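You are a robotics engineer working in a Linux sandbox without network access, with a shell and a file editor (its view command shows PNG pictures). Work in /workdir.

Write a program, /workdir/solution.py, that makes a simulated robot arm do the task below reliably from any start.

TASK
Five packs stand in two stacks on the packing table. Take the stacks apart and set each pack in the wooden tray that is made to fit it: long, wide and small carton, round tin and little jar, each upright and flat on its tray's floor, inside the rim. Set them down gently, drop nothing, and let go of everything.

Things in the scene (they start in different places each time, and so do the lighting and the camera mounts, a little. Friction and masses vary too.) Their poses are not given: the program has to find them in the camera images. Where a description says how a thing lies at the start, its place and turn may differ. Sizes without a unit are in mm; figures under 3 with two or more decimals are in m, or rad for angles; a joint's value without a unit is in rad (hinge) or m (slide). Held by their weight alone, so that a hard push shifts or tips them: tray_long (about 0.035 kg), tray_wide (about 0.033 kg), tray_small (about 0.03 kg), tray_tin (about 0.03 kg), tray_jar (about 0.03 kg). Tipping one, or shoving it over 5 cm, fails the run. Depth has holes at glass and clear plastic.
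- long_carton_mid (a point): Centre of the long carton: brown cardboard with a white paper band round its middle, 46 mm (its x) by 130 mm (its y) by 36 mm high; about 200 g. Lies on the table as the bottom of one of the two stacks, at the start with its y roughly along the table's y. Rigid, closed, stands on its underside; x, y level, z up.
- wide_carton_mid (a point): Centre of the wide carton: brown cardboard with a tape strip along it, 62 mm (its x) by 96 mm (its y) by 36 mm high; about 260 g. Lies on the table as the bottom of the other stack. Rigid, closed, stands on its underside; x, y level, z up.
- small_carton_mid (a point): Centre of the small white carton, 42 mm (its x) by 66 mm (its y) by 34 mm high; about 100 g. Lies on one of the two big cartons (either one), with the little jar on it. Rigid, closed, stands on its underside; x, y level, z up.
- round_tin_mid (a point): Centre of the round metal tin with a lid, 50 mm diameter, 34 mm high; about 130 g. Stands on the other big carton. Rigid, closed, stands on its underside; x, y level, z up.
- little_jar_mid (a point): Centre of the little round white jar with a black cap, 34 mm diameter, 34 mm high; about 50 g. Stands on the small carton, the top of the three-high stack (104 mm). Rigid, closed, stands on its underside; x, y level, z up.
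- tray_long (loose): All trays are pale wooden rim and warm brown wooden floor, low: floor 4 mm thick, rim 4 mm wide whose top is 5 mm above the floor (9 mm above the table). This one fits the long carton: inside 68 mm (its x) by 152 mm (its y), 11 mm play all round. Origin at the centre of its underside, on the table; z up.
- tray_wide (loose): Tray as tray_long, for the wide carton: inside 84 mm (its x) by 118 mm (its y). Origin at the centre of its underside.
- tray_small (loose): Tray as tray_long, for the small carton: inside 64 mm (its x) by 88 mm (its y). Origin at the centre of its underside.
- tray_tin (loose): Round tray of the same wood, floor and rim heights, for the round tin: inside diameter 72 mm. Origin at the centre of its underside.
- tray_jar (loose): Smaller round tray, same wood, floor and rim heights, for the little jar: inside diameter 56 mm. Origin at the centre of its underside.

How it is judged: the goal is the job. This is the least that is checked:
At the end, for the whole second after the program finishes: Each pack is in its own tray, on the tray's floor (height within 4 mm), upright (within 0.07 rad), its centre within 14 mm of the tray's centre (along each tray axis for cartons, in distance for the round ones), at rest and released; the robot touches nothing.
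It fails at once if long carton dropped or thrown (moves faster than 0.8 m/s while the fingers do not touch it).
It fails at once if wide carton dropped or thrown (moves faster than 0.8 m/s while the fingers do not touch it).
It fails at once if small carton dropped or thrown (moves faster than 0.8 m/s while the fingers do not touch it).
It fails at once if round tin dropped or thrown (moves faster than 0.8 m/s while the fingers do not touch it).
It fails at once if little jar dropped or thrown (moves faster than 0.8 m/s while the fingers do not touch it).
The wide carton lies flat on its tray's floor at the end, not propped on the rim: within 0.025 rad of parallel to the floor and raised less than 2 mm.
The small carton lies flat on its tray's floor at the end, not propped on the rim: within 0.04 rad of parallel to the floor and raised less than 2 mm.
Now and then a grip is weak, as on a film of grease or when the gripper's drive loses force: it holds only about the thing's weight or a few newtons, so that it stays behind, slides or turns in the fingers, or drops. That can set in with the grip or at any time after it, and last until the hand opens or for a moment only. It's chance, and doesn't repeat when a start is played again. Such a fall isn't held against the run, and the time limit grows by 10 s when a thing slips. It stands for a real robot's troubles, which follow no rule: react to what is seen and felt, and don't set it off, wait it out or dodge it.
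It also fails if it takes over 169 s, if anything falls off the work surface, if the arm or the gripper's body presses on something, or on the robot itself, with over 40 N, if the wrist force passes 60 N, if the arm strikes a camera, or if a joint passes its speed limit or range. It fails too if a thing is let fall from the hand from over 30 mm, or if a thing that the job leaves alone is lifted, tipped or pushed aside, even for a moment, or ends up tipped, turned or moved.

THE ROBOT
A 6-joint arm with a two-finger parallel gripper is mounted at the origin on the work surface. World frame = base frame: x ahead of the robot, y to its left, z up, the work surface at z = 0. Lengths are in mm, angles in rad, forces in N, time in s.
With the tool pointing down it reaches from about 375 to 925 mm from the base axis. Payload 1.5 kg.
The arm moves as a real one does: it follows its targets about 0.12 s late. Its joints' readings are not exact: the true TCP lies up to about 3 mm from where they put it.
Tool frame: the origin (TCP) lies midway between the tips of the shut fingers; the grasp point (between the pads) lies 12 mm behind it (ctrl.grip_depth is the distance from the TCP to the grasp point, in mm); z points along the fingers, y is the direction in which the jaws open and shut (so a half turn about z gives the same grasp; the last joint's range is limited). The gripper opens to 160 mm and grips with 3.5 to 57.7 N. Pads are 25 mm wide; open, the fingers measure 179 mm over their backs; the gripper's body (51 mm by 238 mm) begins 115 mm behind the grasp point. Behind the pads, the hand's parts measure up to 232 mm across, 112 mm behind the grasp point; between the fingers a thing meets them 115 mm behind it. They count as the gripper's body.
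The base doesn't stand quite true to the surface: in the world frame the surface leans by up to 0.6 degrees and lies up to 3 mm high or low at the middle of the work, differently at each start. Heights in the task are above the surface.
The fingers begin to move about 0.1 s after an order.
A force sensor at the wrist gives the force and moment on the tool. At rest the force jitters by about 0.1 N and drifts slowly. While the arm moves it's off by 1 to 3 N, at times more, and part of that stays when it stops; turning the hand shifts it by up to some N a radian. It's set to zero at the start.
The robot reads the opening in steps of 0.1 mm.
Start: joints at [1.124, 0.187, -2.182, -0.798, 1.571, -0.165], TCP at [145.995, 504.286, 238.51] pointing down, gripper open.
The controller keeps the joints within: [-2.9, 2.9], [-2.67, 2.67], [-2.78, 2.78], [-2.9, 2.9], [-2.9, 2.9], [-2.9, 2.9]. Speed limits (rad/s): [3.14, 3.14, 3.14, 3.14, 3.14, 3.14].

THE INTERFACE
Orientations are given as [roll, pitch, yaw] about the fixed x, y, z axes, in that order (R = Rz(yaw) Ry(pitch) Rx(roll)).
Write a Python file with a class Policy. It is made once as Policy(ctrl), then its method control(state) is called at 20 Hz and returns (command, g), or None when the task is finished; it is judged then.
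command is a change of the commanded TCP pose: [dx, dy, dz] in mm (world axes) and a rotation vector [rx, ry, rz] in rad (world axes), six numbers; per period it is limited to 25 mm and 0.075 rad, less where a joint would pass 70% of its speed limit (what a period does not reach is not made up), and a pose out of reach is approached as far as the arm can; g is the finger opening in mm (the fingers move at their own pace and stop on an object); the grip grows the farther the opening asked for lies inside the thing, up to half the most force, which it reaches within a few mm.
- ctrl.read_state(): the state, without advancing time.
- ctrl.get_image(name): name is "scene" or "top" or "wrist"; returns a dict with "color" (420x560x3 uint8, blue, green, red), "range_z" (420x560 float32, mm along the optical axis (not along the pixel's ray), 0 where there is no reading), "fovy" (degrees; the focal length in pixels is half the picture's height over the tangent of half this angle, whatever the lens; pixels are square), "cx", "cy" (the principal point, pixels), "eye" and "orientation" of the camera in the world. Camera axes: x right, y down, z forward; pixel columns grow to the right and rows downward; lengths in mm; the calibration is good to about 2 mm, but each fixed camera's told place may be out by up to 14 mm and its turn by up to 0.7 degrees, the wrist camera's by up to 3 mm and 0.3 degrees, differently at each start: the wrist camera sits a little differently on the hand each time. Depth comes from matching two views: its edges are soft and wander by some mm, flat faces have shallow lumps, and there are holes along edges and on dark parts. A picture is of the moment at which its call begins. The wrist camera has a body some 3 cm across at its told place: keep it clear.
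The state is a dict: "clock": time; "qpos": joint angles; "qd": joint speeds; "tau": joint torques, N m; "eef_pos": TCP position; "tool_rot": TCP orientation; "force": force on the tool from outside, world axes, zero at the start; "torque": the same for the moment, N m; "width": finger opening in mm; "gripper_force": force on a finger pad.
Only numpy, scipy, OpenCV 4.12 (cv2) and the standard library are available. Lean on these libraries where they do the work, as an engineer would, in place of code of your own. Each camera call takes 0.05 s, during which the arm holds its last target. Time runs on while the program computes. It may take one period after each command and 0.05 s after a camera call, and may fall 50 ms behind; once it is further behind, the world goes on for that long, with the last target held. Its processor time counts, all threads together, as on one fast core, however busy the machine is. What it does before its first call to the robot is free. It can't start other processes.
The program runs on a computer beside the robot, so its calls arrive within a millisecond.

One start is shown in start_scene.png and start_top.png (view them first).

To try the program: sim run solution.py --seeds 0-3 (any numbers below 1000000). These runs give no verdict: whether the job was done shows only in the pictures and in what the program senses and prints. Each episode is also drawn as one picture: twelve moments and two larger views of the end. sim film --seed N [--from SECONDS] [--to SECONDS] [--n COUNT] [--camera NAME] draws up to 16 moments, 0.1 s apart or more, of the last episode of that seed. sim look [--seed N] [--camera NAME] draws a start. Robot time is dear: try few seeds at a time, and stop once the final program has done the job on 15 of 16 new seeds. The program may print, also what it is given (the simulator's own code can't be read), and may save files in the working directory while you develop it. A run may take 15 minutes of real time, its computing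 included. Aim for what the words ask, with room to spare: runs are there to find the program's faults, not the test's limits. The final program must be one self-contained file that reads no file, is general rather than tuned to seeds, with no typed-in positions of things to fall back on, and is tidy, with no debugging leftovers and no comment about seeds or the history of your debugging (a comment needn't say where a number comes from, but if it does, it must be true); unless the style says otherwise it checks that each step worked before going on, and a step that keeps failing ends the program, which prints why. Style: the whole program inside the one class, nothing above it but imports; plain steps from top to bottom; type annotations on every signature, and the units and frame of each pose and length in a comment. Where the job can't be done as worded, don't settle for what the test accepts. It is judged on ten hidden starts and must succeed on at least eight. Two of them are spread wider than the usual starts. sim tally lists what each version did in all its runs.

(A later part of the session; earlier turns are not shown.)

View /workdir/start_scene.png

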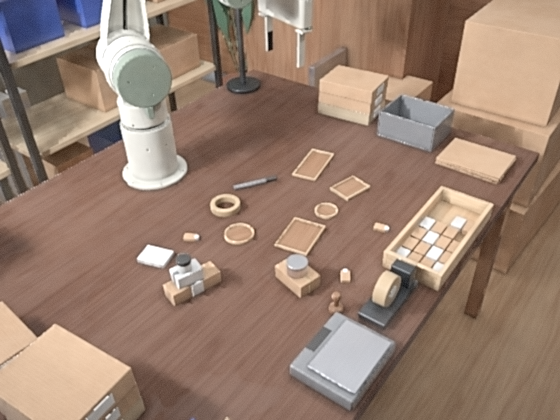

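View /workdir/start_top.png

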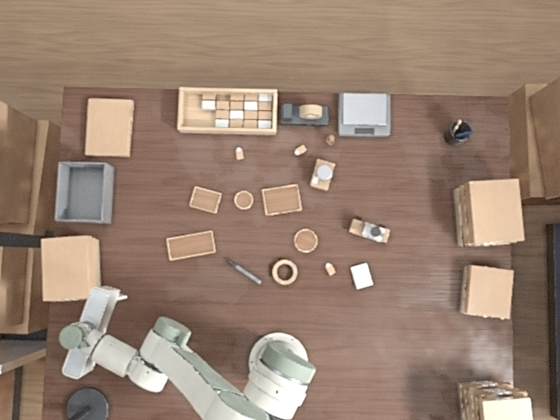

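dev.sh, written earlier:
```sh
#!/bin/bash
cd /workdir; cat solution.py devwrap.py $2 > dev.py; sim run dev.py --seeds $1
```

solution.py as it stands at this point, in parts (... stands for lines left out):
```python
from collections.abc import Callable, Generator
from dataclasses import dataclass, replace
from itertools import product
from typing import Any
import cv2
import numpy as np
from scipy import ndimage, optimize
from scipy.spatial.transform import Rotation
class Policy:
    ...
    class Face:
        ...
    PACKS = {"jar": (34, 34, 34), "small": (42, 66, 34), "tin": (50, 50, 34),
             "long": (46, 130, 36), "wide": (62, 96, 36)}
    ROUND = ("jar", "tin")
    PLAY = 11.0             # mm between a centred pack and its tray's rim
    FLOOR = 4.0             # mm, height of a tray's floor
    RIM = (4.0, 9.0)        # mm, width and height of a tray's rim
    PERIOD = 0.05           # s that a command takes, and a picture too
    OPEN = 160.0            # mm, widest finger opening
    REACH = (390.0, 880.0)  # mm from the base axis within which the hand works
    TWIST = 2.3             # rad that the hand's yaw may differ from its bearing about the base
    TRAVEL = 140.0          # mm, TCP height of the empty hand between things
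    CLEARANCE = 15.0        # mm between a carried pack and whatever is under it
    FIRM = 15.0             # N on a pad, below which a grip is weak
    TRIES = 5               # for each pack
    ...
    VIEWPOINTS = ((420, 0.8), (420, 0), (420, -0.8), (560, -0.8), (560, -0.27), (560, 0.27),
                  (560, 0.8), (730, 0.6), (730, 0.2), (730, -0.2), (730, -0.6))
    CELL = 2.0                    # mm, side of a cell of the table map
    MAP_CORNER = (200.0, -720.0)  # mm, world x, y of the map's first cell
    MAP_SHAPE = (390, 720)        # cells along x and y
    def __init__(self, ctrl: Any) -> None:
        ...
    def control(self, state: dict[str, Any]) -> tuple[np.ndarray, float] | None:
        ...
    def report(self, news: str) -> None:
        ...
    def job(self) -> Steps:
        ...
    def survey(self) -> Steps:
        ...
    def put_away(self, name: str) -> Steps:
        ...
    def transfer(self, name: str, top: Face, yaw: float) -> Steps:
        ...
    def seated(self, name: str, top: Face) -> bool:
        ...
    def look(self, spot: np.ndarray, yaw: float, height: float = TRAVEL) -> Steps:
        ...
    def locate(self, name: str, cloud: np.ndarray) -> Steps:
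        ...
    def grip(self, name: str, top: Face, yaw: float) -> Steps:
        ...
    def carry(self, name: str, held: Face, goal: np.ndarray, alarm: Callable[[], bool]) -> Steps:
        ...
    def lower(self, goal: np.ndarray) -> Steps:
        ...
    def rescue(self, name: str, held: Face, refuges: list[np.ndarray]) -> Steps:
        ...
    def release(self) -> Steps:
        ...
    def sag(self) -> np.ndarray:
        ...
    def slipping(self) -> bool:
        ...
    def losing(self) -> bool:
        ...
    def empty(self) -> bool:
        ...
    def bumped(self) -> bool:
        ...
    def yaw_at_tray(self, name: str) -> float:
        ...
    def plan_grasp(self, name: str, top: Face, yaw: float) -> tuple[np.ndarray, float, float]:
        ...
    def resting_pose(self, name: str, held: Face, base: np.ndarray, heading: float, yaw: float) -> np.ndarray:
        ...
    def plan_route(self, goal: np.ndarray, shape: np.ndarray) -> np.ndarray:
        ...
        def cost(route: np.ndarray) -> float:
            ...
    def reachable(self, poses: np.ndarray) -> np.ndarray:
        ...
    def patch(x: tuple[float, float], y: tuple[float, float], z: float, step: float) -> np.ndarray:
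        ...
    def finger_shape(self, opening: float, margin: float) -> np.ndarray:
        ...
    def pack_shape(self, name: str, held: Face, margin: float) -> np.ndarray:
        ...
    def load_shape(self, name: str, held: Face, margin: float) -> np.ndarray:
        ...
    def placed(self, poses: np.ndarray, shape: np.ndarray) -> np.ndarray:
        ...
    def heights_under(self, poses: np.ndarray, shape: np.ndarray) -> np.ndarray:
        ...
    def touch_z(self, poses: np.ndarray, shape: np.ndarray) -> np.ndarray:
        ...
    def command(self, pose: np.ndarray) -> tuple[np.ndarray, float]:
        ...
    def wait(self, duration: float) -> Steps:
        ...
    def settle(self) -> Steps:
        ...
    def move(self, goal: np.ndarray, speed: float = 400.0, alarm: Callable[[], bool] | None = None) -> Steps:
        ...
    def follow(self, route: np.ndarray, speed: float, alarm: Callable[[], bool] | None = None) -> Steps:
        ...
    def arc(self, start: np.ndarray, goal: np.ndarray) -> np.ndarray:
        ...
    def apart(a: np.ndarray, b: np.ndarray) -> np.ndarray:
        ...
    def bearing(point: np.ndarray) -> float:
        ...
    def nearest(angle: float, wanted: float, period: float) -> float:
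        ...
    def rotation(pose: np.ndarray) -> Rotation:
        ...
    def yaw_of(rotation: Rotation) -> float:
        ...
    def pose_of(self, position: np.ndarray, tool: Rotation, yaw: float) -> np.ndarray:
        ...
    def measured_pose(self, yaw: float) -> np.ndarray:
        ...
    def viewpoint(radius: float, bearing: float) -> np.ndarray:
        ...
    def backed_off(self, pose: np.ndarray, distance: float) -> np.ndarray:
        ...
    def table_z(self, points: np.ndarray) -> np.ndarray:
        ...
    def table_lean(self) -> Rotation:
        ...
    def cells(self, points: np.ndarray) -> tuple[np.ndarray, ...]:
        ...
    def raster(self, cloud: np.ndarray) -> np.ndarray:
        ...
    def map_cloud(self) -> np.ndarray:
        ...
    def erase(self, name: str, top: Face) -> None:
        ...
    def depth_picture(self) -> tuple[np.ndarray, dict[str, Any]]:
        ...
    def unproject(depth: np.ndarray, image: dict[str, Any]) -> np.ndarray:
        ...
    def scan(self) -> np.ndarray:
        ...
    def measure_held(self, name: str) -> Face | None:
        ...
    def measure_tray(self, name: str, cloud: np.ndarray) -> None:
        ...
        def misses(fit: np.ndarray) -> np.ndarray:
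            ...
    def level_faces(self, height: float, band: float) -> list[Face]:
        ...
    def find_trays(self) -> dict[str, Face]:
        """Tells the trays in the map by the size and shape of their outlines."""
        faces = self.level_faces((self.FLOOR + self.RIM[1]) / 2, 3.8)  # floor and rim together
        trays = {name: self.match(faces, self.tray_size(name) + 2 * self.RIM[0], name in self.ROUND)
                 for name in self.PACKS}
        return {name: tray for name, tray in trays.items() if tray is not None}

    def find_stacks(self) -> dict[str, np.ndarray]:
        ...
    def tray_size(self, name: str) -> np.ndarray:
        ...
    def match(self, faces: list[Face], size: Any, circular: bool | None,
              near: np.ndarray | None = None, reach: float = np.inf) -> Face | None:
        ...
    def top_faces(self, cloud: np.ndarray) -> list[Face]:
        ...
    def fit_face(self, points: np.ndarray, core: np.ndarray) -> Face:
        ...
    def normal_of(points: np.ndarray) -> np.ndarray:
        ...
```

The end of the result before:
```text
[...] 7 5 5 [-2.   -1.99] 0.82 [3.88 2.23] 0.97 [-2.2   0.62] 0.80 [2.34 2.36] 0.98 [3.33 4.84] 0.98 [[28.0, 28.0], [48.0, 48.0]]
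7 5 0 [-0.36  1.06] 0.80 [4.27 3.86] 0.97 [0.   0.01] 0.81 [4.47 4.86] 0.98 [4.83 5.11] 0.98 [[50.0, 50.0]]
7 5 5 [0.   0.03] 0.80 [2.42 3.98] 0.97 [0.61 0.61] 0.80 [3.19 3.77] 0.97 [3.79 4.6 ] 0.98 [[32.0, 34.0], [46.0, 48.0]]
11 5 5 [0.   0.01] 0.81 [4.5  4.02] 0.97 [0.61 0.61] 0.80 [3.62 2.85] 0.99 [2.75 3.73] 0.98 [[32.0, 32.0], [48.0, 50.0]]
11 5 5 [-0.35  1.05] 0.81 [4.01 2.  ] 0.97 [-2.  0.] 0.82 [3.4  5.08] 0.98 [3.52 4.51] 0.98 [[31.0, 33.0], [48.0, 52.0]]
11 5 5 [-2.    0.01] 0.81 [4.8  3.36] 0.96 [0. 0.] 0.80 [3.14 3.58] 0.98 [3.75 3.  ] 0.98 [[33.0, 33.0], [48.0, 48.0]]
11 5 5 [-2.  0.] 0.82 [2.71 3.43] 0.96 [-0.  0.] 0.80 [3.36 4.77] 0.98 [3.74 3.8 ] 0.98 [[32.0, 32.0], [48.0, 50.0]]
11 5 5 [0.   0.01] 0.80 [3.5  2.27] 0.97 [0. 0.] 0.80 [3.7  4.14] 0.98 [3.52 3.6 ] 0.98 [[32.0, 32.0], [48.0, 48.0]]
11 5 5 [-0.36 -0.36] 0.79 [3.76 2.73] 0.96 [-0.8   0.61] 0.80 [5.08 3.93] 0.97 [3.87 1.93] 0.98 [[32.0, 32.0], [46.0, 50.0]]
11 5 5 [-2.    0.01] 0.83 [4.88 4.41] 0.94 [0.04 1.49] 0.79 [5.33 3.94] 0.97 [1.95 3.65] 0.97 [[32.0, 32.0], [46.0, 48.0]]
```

```bash
cd /workdir; python3 - <<'E'
s=open('solution.py').read()
a='''        trays = {name: self.match(faces, self.tray_size(name) + 2 * self.RIM[0], name in self.ROUND)
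                 for name in self.PACKS}
'''
assert a in s
s=s.replace(a,'''        border = 2 * (self.RIM[0] + 1)  # mm that the rim and its blur add to the inside size
        trays = {name: self.match(faces, self.tray_size(name) + border, name in self.ROUND)
                 for name in self.PACKS}
''')
open('solution.py','w').write(s)
E
md5sum solution.py; sim run solution.py --seeds 101 | tee re.txt;  ./dev.sh 105 only_survey.py; sim run solution.py --seeds 200-207 | tee final2.txt
```

```text
4747e0a33ede691d32cc12bfe2f30439  solution.py
seed 101: ran (101.04 s, 0.39 s of it while the program computed)
  peaks (forces smoothed over 0.04 s; joint_speed as a share of its limit): {'wrist_N': 5.74, 'joint_speed': 0.46}
  printed:
     31.8 s  jar: seated, 0.8 mm off centre, raised 0.1 mm, tilted 0.006 rad
     45.5 s  small: seated, 1.0 mm off centre, raised -0.1 mm, tilted 0.003 rad
     59.8 s  tin: seated, 1.1 mm off centre, raised 0.2 mm, tilted 0.002 rad
     65.9 s  long: poor grip, 45.9 mm wide, 12.3 N
     80.5 s  long: seated, 1.0 mm off centre, raised 0.1 mm, tilted 0.001 rad
     97.5 s  wide: seated, 1.2 mm off centre, raised 0.2 mm, tilted 0.002 rad
     99.7 s  jar: seated, 0.8 mm off centre, raised 0.1 mm, tilted 0.006 rad
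     99.7 s  all five packs are in their trays
seed 101 drawn, picture: /workdir/pics/film_34_101.png
1 run
seed 105: ran (20.75 s, 0.05 s of it while the program computed)
  peaks (forces smoothed over 0.04 s; joint_speed as a share of its limit): {'wrist_N': 2.08, 'joint_speed': 0.31}
  printed:
    /workdir/data/run_1799223984800.pkl max sag 0
seed 105 drawn, picture: /workdir/pics/film_35_105.png
1 run
seed 200: ran (111.12 s, 0.47 s of it while the program computed)
  peaks (forces smoothed over 0.04 s; joint_speed as a share of its limit): {'wrist_N': 4.99, 'joint_speed': 0.44}
  printed:
     33.2 s  jar: seated, 1.5 mm off centre, raised 0.2 mm, tilted 0.006 rad
     42.5 s  small: poor grip, 41.9 mm wide, 9.7 N
     65.3 s  small: seated, 1.1 mm off centre, raised -0.1 mm, tilted 0.004 rad
     78.4 s  tin: seated, 1.7 mm off centre, raised 0.2 mm, tilted 0.004 rad
     90.4 s  long: seated, 1.4 mm off centre, raised 0.1 mm, tilted 0.001 rad
    109.7 s  wide: seated, 1.2 mm off centre, raised 0.1 mm, tilted 0.003 rad
    109.7 s  all five packs are in their trays
seed 201: ran (100.2 s, 0.5 s of it while the program computed)
  peaks (forces smoothed over 0.04 s; joint_speed as a share of its limit): {'wrist_N': 5.35, 'joint_speed': 0.43}
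  printed:
     37.5 s  jar: seated, 0.5 mm off centre, raised 0.2 mm, tilted 0.004 rad
     57.7 s  small: seated, 1.0 mm off centre, raised -0.0 mm, tilted 0.004 rad
     70.0 s  tin: seated, 0.7 mm off centre, raised 0.2 mm, tilted 0.006 rad
     83.6 s  long: seated, 1.1 mm off centre, raised 0.1 mm, tilted 0.001 rad
     98.8 s  wide: seated, 0.2 mm off centre, raised 0.2 mm, tilted 0.003 rad
     98.8 s  all five packs are in their trays
seed 202: ran (101.41 s, 0.51 s of it while the program computed)
  peaks (forces smoothed over 0.04 s; joint_speed as a share of its limit): {'wrist_N': 4.74, 'joint_speed': 0.48}
  printed:
     32.7 s  jar: seated, 1.4 mm off centre, raised 0.1 mm, tilted 0.016 rad
     45.9 s  small: seated, 0.3 mm off centre, raised -0.2 mm, tilted 0.003 rad
     59.6 s  tin: seated, 1.4 mm off centre, raised 0.1 mm, tilted 0.003 rad
     75.1 s  long: seated, 0.5 mm off centre, raised -0.0 mm, tilted 0.002 rad
     83.4 s  wide: poor grip, 61.9 mm wide, 13.7 N
    100.0 s  wide: seated, 0.5 mm off centre, raised -0.0 mm, tilted 0.002 rad
    100.0 s  all five packs are in their trays
seed 203: ran (88.61 s, 0.61 s of it while the program computed)
  peaks (forces smoothed over 0.04 s; joint_speed as a share of its limit): {'wrist_N': 5.18, 'joint_speed': 0.4}
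  printed:
     32.8 s  jar: seated, 1.2 mm off centre, raised 0.2 mm, tilted 0.010 rad
     45.4 s  small: seated, 0.2 mm off centre, raised -0.0 mm, tilted 0.001 rad
     57.9 s  tin: seated, 1.4 mm off centre, raised 0.2 mm, tilted 0.005 rad
     70.8 s  long: seated, 0.9 mm off centre, raised 0.2 mm, tilted 0.001 rad
     87.2 s  wide: seated, 0.2 mm off centre, raised 0.1 mm, tilted 0.003 rad
     87.2 s  all five packs are in their trays
seed 204: ran (85.25 s, 0.4 s of it while the program computed)
  peaks (forces smoothed over 0.04 s; joint_speed as a share of its limit): {'wrist_N': 6.0, 'joint_speed': 0.39}
  printed:
     32.4 s  jar: seated, 0.3 mm off centre, raised 0.1 mm, tilted 0.008 rad
     45.8 s  small: seated, 1.5 mm off centre, raised -0.1 mm, tilted 0.009 rad
     58.7 s  tin: seated, 1.2 mm off centre, raised 0.2 mm, tilted 0.005 rad
     71.0 s  long: seated, 0.6 mm off centre, raised 0.1 mm, tilted 0.001 rad
     83.8 s  wide: seated, 0.5 mm off centre, raised 0.1 mm, tilted 0.002 rad
     83.8 s  all five packs are in their trays
seed 205: ran (97.24 s, 0.44 s of it while the program computed)
  peaks (forces smoothed over 0.04 s; joint_speed as a share of its limit): {'wrist_N': 3.73, 'joint_speed': 0.45}
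  printed:
     32.4 s  jar: seated, 0.8 mm off centre, raised 0.1 mm, tilted 0.005 rad
     49.4 s  small: seated, 0.5 mm off centre, raised -0.1 mm, tilted 0.005 rad
     64.1 s  tin: seated, 1.1 mm off centre, raised 0.1 mm, tilted 0.004 rad
     79.9 s  long: seated, 0.5 mm off centre, raised 0.0 mm, tilted 0.002 rad
     95.8 s  wide: seated, 0.4 mm off centre, raised 0.0 mm, tilted 0.003 rad
     95.8 s  all five packs are in their trays
seed 206: ran (91.4 s, 0.45 s of it while the program computed)
  peaks (forces smoothed over 0.04 s; joint_speed as a share of its limit): {'wrist_N': 5.38, 'joint_speed': 0.35}
  printed:
     33.6 s  jar: seated, 1.5 mm off centre, raised 0.1 mm, tilted 0.008 rad
     47.6 s  small: seated, 0.6 mm off centre, raised -0.1 mm, tilted 0.004 rad
     62.6 s  tin: seated, 1.4 mm off centre, raised 0.1 mm, tilted 0.004 rad
     75.7 s  long: seated, 0.6 mm off centre, raised 0.0 mm, tilted 0.001 rad
     90.0 s  wide: seated, 0.4 mm off centre, raised 0.1 mm, tilted 0.003 rad
     90.0 s  all five packs are in their trays
seed 207: ran (100.49 s, 0.59 s of it while the program computed)
  peaks (forces smoothed over 0.04 s; joint_speed as a share of its limit): {'wrist_N': 5.59, 'joint_speed': 0.47}
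  printed:
     32.6 s  jar: seated, 1.7 mm off centre, raised 0.2 mm, tilted 0.012 rad
     48.2 s  small: seated, 0.4 mm off centre, raised -0.0 mm, tilted 0.003 rad
     60.9 s  tin: seated, 1.6 mm off centre, raised 0.2 mm, tilted 0.001 rad
     80.0 s  long: seated, 0.9 mm off centre, raised 0.1 mm, tilted 0.001 rad
     99.1 s  wide: seated, 1.1 mm off centre, raised 0.2 mm, tilted 0.000 rad
     99.1 s  all five packs are in their trays
seed 200 drawn, picture: /workdir/pics/film_43_200.png
seed 201 drawn, picture: /workdir/pics/film_43_201.png
seed 202 drawn, picture: /workdir/pics/film_43_202.png
seed 203 drawn, picture: /workdir/pics/film_43_203.png
seed 204 drawn, picture: /workdir/pics/film_43_204.png
seed 205 drawn, picture: /workdir/pics/film_43_205.png
seed 206 drawn, picture: /workdir/pics/film_43_206.png
seed 207 drawn, picture: /workdir/pics/film_43_207.png
8 run
```

```bash
cd /workdir; sim run solution.py --seeds 208-215 | tee final3.txt; python3 - <<'E'
import cv2,glob,numpy as np
T=[]
for s in range(200,216):
    im=cv2.imread(glob.glob(f'pics/film_*_{s}.png')[0]);t=cv2.resize(im[750:1030,700:1120],None,fx=1.15,fy=1.15,interpolation=cv2.INTER_CUBIC);cv2.putText(t,str(s),(5,20),0,.7,(0,255,0),2);T.append(t)
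cv2.imwrite('m.png',np.vstack([np.hstack(T[i:i+4]) for i in range(0,16,4)]))
E
```

View /workdir/m.png

```text
seed 208: ran (93.98 s, 0.53 s of it while the program computed)
  peaks (forces smoothed over 0.04 s; joint_speed as a share of its limit): {'wrist_N': 6.77, 'joint_speed': 0.39}
  printed:
     32.4 s  jar: seated, 0.7 mm off centre, raised 0.2 mm, tilted 0.007 rad
     47.5 s  small: seated, 0.8 mm off centre, raised -0.1 mm, tilted 0.003 rad
     60.3 s  tin: seated, 0.8 mm off centre, raised 0.2 mm, tilted 0.005 rad
     76.2 s  long: seated, 1.0 mm off centre, raised 0.1 mm, tilted 0.001 rad
     92.5 s  wide: seated, 0.1 mm off centre, raised 0.1 mm, tilted 0.003 rad
     92.5 s  all five packs are in their trays
seed 209: ran (108.57 s, 0.57 s of it while the program computed)
  peaks (forces smoothed over 0.04 s; joint_speed as a share of its limit): {'wrist_N': 6.09, 'joint_speed': 0.44}
  printed:
     34.0 s  jar: seated, 1.6 mm off centre, raised 0.2 mm, tilted 0.003 rad
     47.2 s  small: seated, 1.2 mm off centre, raised -0.0 mm, tilted 0.002 rad
     61.7 s  tin: seated, 1.2 mm off centre, raised 0.1 mm, tilted 0.004 rad
     74.4 s  long: seated, 1.0 mm off centre, raised 0.0 mm, tilted 0.001 rad
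     82.1 s  wide: poor grip, 61.9 mm wide, 10.7 N
    104.1 s  wide: seated, 1.3 mm off centre, raised 0.1 mm, tilted 0.003 rad
    107.2 s  jar: seated, 1.2 mm off centre, raised 0.2 mm, tilted 0.007 rad
    107.2 s  all five packs are in their trays
seed 210: ran (94.42 s, 0.52 s of it while the program computed)
  peaks (forces smoothed over 0.04 s; joint_speed as a share of its limit): {'wrist_N': 5.89, 'joint_speed': 0.43}
  printed:
     33.6 s  jar: seated, 1.4 mm off centre, raised 0.0 mm, tilted 0.008 rad
     46.9 s  small: seated, 1.5 mm off centre, raised -0.1 mm, tilted 0.003 rad
     59.5 s  tin: seated, 2.1 mm off centre, raised 0.1 mm, tilted 0.006 rad
     75.0 s  long: seated, 1.8 mm off centre, raised 0.1 mm, tilted 0.002 rad
     93.0 s  wide: seated, 1.5 mm off centre, raised 0.1 mm, tilted 0.002 rad
     93.0 s  all five packs are in their trays
seed 211: ran (112.2 s, 0.6 s of it while the program computed)
  peaks (forces smoothed over 0.04 s; joint_speed as a share of its limit): {'wrist_N': 4.93, 'joint_speed': 0.47}
  printed:
     25.4 s  jar: poor grip, 33.8 mm wide, 5.7 N
     31.8 s  jar: poor grip, 33.9 mm wide, 2.9 N
     45.6 s  jar: seated, 1.1 mm off centre, raised 0.1 mm, tilted 0.007 rad
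     58.7 s  small: seated, 0.6 mm off centre, raised -0.1 mm, tilted 0.005 rad
     73.8 s  tin: seated, 0.4 mm off centre, raised 0.1 mm, tilted 0.008 rad
     94.7 s  long: seated, 0.4 mm off centre, raised 0.1 mm, tilted 0.003 rad
    110.8 s  wide: seated, 0.2 mm off centre, raised 0.1 mm, tilted 0.003 rad
    110.8 s  all five packs are in their trays
seed 212: ran (115.37 s, 0.77 s of it while the program computed)
  peaks (forces smoothed over 0.04 s; joint_speed as a share of its limit): {'wrist_N': 5.98, 'joint_speed': 0.41}
  printed:
     32.6 s  jar: seated, 0.8 mm off centre, raised 0.2 mm, tilted 0.004 rad
     47.3 s  small: seated, 1.8 mm off centre, raised -0.0 mm, tilted 0.001 rad
     59.4 s  tin: seated, 0.8 mm off centre, raised 0.2 mm, tilted 0.001 rad
     68.2 s  long: the grip is slipping
     83.5 s  long: seated, 0.4 mm off centre, raised 0.1 mm, tilted 0.002 rad
     93.0 s  wide: the grip is slipping
    111.6 s  wide: seated, 0.7 mm off centre, raised 0.1 mm, tilted 0.002 rad
    114.0 s  jar: seated, 0.9 mm off centre, raised 0.3 mm, tilted 0.009 rad
    114.0 s  all five packs are in their trays
seed 213: ran (94.57 s, 0.57 s of it while the program computed)
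  peaks (forces smoothed over 0.04 s; joint_speed as a share of its limit): {'wrist_N': 5.55, 'joint_speed': 0.44}
  printed:
     34.3 s  jar: seated, 1.0 mm off centre, raised 0.1 mm, tilted 0.004 rad
     48.1 s  small: seated, 0.7 mm off centre, raised -0.1 mm, tilted 0.001 rad
     61.1 s  tin: seated, 0.6 mm off centre, raised 0.1 mm, tilted 0.001 rad
     76.5 s  long: seated, 1.0 mm off centre, raised 0.0 mm, tilted 0.001 rad
     93.1 s  wide: seated, 0.4 mm off centre, raised 0.1 mm, tilted 0.002 rad
     93.1 s  all five packs are in their trays
seed 214: ran (113.81 s, 0.66 s of it while the program computed)
  peaks (forces smoothed over 0.04 s; joint_speed as a share of its limit): {'wrist_N': 5.73, 'joint_speed': 0.44}
  printed:
     32.5 s  jar: seated, 0.8 mm off centre, raised 0.1 mm, tilted 0.008 rad
     48.9 s  small: seated, 0.1 mm off centre, raised -0.1 mm, tilted 0.004 rad
     62.9 s  tin: seated, 0.6 mm off centre, raised 0.1 mm, tilted 0.002 rad
     72.2 s  long: the grip is slipping
     93.6 s  long: seated, 0.2 mm off centre, raised 0.0 mm, tilted 0.002 rad
    112.4 s  wide: seated, 0.1 mm off centre, raised 0.1 mm, tilted 0.002 rad
    112.4 s  all five packs are in their trays
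seed 215: ran (96.43 s, 0.43 s of it while the program computed)
  peaks (forces smoothed over 0.04 s; joint_speed as a share of its limit): {'wrist_N': 5.13, 'joint_speed': 0.45}
  printed:
     31.9 s  jar: seated, 1.1 mm off centre, raised 0.1 mm, tilted 0.010 rad
     46.8 s  small: seated, 1.4 mm off centre, raised -0.0 mm, tilted 0.003 rad
     60.0 s  tin: seated, 1.2 mm off centre, raised 0.2 mm, tilted 0.003 rad
     77.3 s  long: seated, 0.5 mm off centre, raised 0.1 mm, tilted 0.002 rad
     95.0 s  wide: seated, 0.6 mm off centre, raised 0.1 mm, tilted 0.001 rad
     95.0 s  all five packs are in their trays
seed 208 drawn, picture: /workdir/pics/film_51_208.png
seed 209 drawn, picture: /workdir/pics/film_51_209.png
seed 210 drawn, picture: /workdir/pics/film_51_210.png
seed 211 drawn, picture: /workdir/pics/film_51_211.png
seed 212 drawn, picture: /workdir/pics/film_51_212.png
seed 213 drawn, picture: /workdir/pics/film_51_213.png
seed 214 drawn, picture: /workdir/pics/film_51_214.png
seed 215 drawn, picture: /workdir/pics/film_51_215.png
8 run
```

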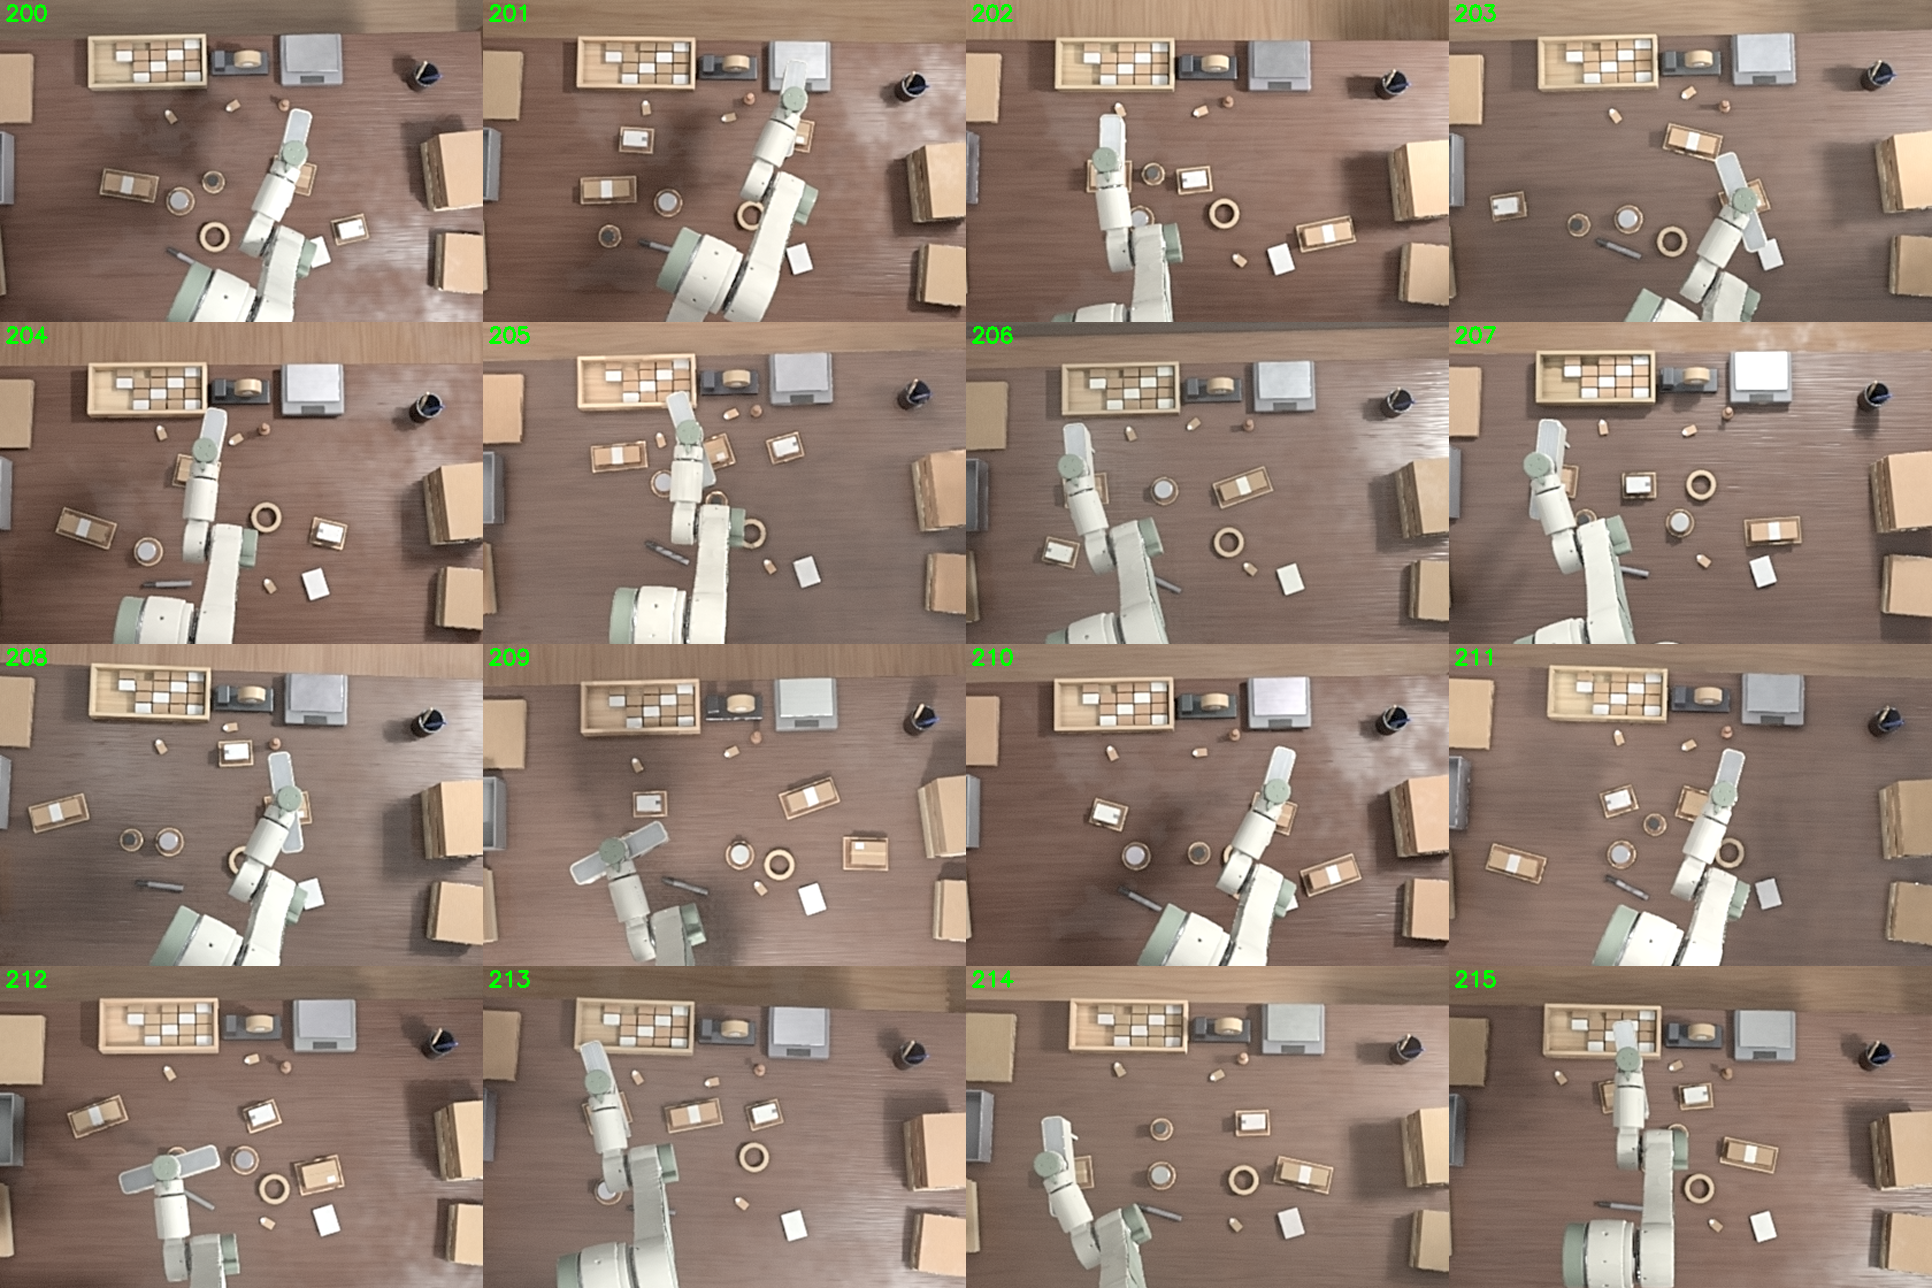

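```bash
cd /workdir; a=$(sim film --seed 212 --from 67.3 --to 70.8 --n 8 --camera wrist | awk '{print $NF}'); b=$(sim film --seed 212 --from 92.1 --to 95.6 --n 8 --camera wrist| awk '{print $NF}'); c=$(sim film --seed 214 --from 71.3 --to 74.8 --n 8 --camera wrist| awk '{print $NF}'); echo $a $b $c; python3 -c "
import cv2,numpy as np,sys
cv2.imwrite('m.png',np.vstack([cv2.imread(f) for f in sys.argv[1:]]))" $a $b $c; sim tally; md5sum solution.py; grep -n -i "dbg\|seed\|open(" solution.py; wc -l solution.py
```

View /workdir/m.png

```text
/workdir/pics/part_0_212.png /workdir/pics/part_1_212.png /workdir/pics/part_2_214.png
versions 1-1: 1 runs
version 2, probe2.py: 3 runs, on seeds 12,31,36; peak wrist force 2 N, highest fall 0 mm, largest shift of a thing to be left alone 0 mm
version 3, dev.py: 1 runs, on seeds 1; peak wrist force 10 N, highest fall 0 mm, largest shift of a thing to be left alone 0 mm
version 4, dev.py: 1 runs, on seeds 1; peak wrist force 8 N, highest fall 0 mm, largest shift of a thing to be left alone 0 mm
version 5, dev.py: 4 runs, on seeds 2-5; peak wrist force 10 N, highest fall 0 mm, largest shift of a thing to be left alone 0 mm
version 6, dev.py: 3 runs, on seeds 6-8; peak wrist force 8 N, highest fall 30 mm, largest shift of a thing to be left alone 0 mm
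version 7, dev.py: 6 runs, on seeds 16-17,25,28,32,37; peak wrist force 7 N, highest fall 0 mm, largest shift of a thing to be left alone 0 mm
version 8, dev.py: 2 runs, on seeds 10,13; peak wrist force 11 N, highest fall 0 mm, largest shift of a thing to be left alone 0 mm
version 9, dev.py: 2 runs, on seeds 40-41; peak wrist force 7 N, highest fall 10 mm, largest shift of a thing to be left alone 0 mm
version 10, solution.py: 8 runs, on seeds 100-107; peak wrist force 9 N, highest fall 1 mm, largest shift of a thing to be left alone 0 mm
version 11, dev.py: 2 runs, on seeds 101,105; peak wrist force 2 N, highest fall 0 mm, largest shift of a thing to be left alone 0 mm
version 12, solution.py as it stands: 17 runs, on seeds 101,200-215; peak wrist force 7 N, highest fall 0 mm, largest shift of a thing to be left alone 0 mm
version 13, dev.py: 1 runs, on seeds 105; peak wrist force 2 N, highest fall 0 mm, largest shift of a thing to be left alone 0 mm
4747e0a33ede691d32cc12bfe2f30439  solution.py
723 solution.py
```

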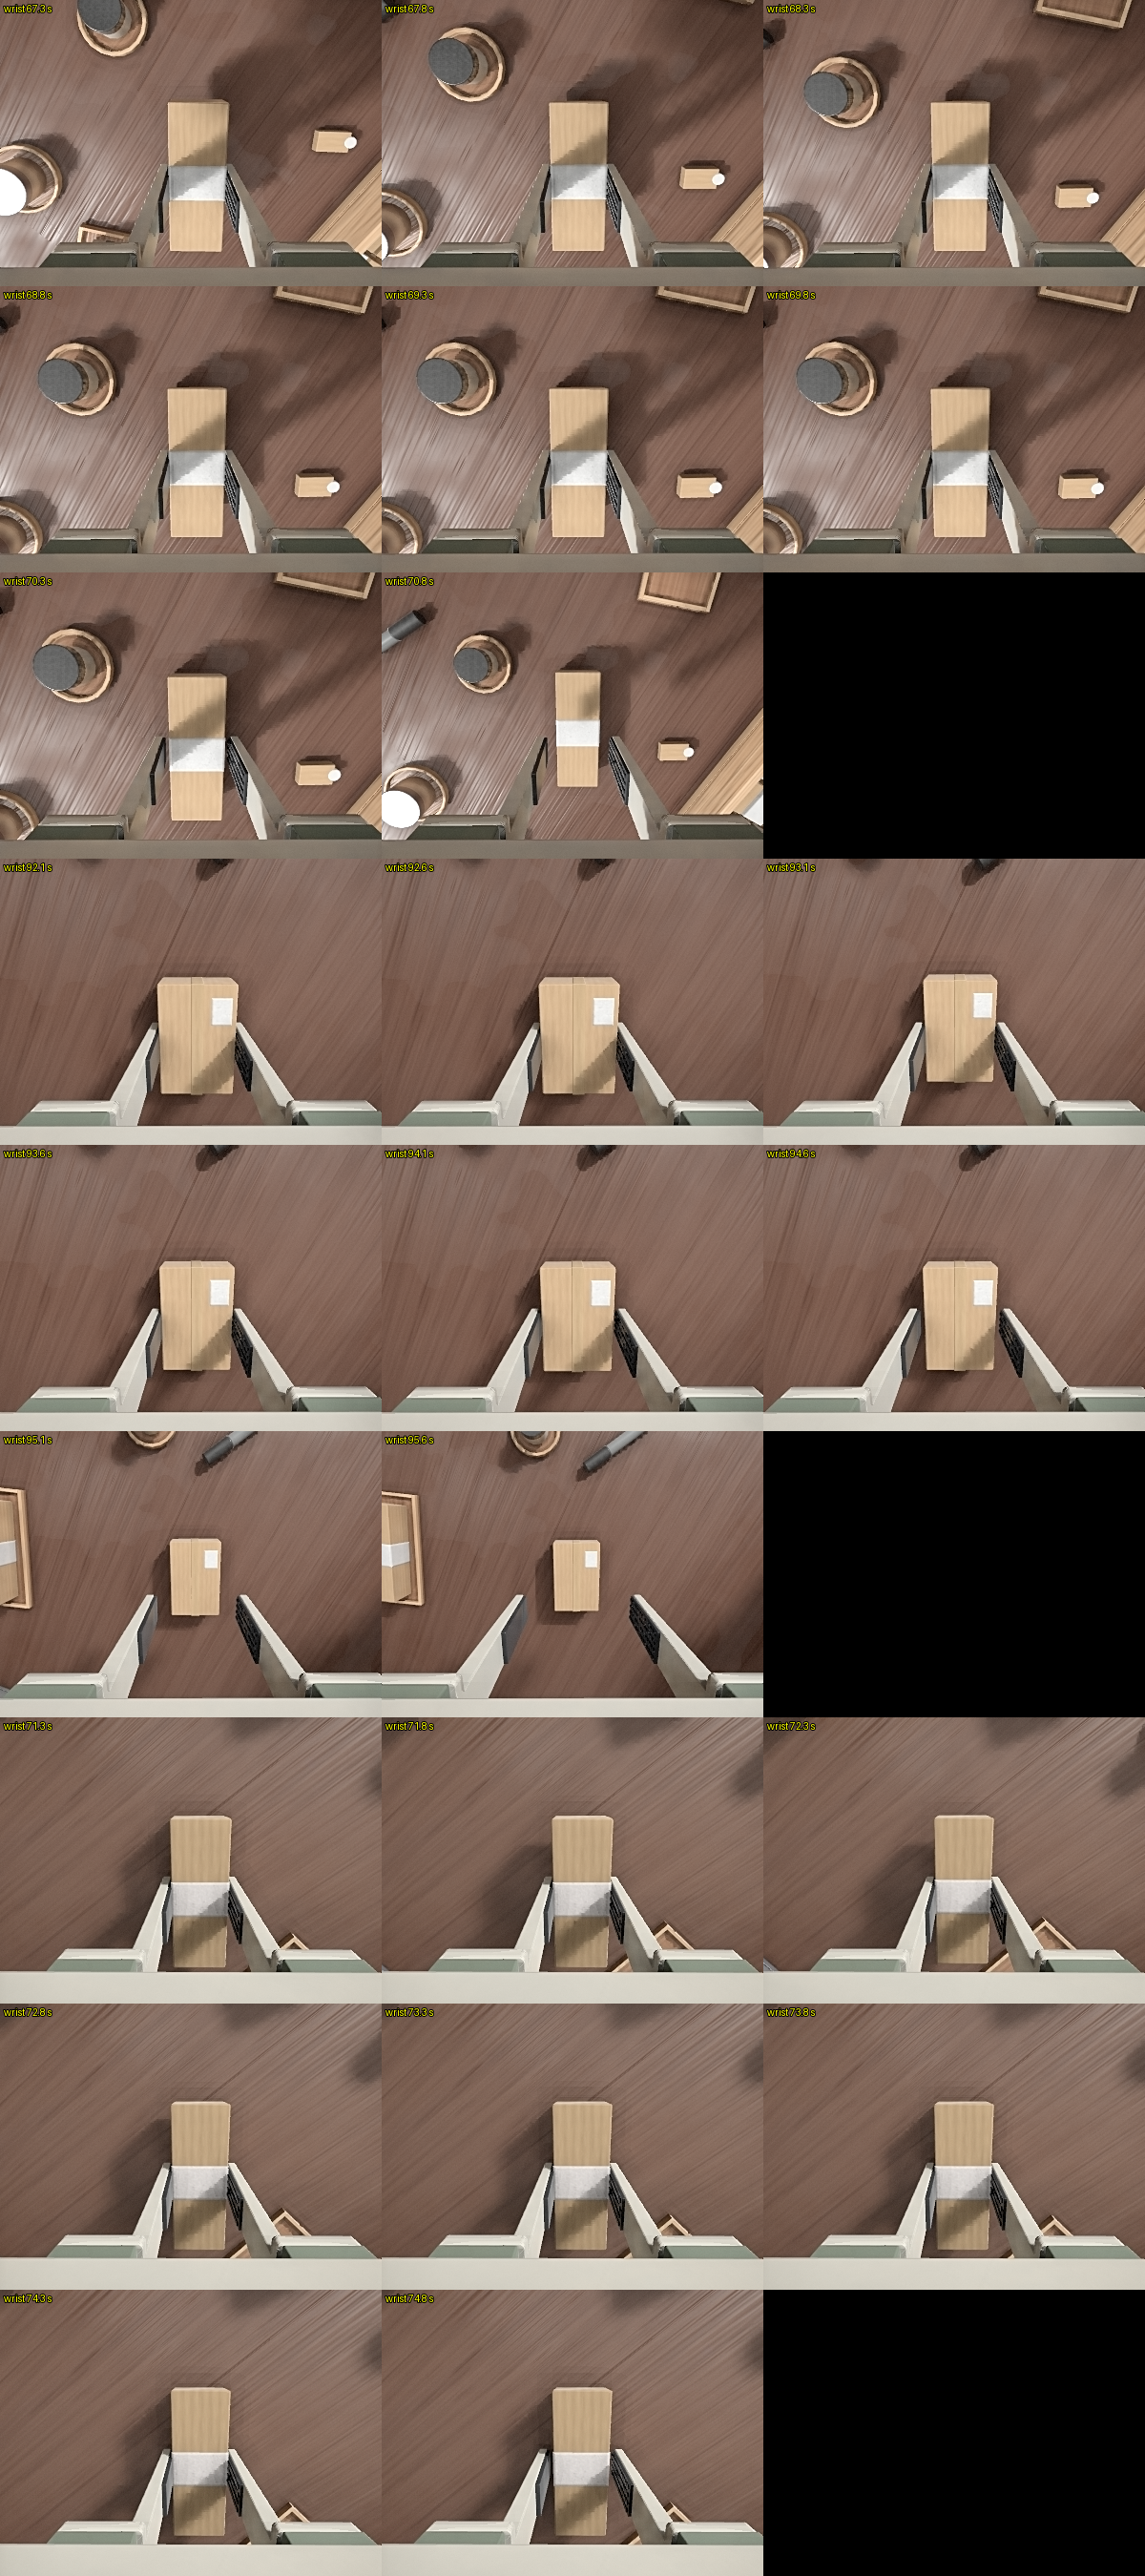

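```bash
cd /workdir; rm -rf data __pycache__ an.py an2.py an3.py cov.py holes.py probe.py probe2.py vis.py show.py dev.py dev.sh devwrap.py inject.py inject2.py only_survey.py looks.txt o.txt re.txt final?.txt m.png m2.png; ls; md5sum solution.py
```

```text
pics
solution.py
start_scene.png
start_top.png
4747e0a33ede691d32cc12bfe2f30439  solution.py
```

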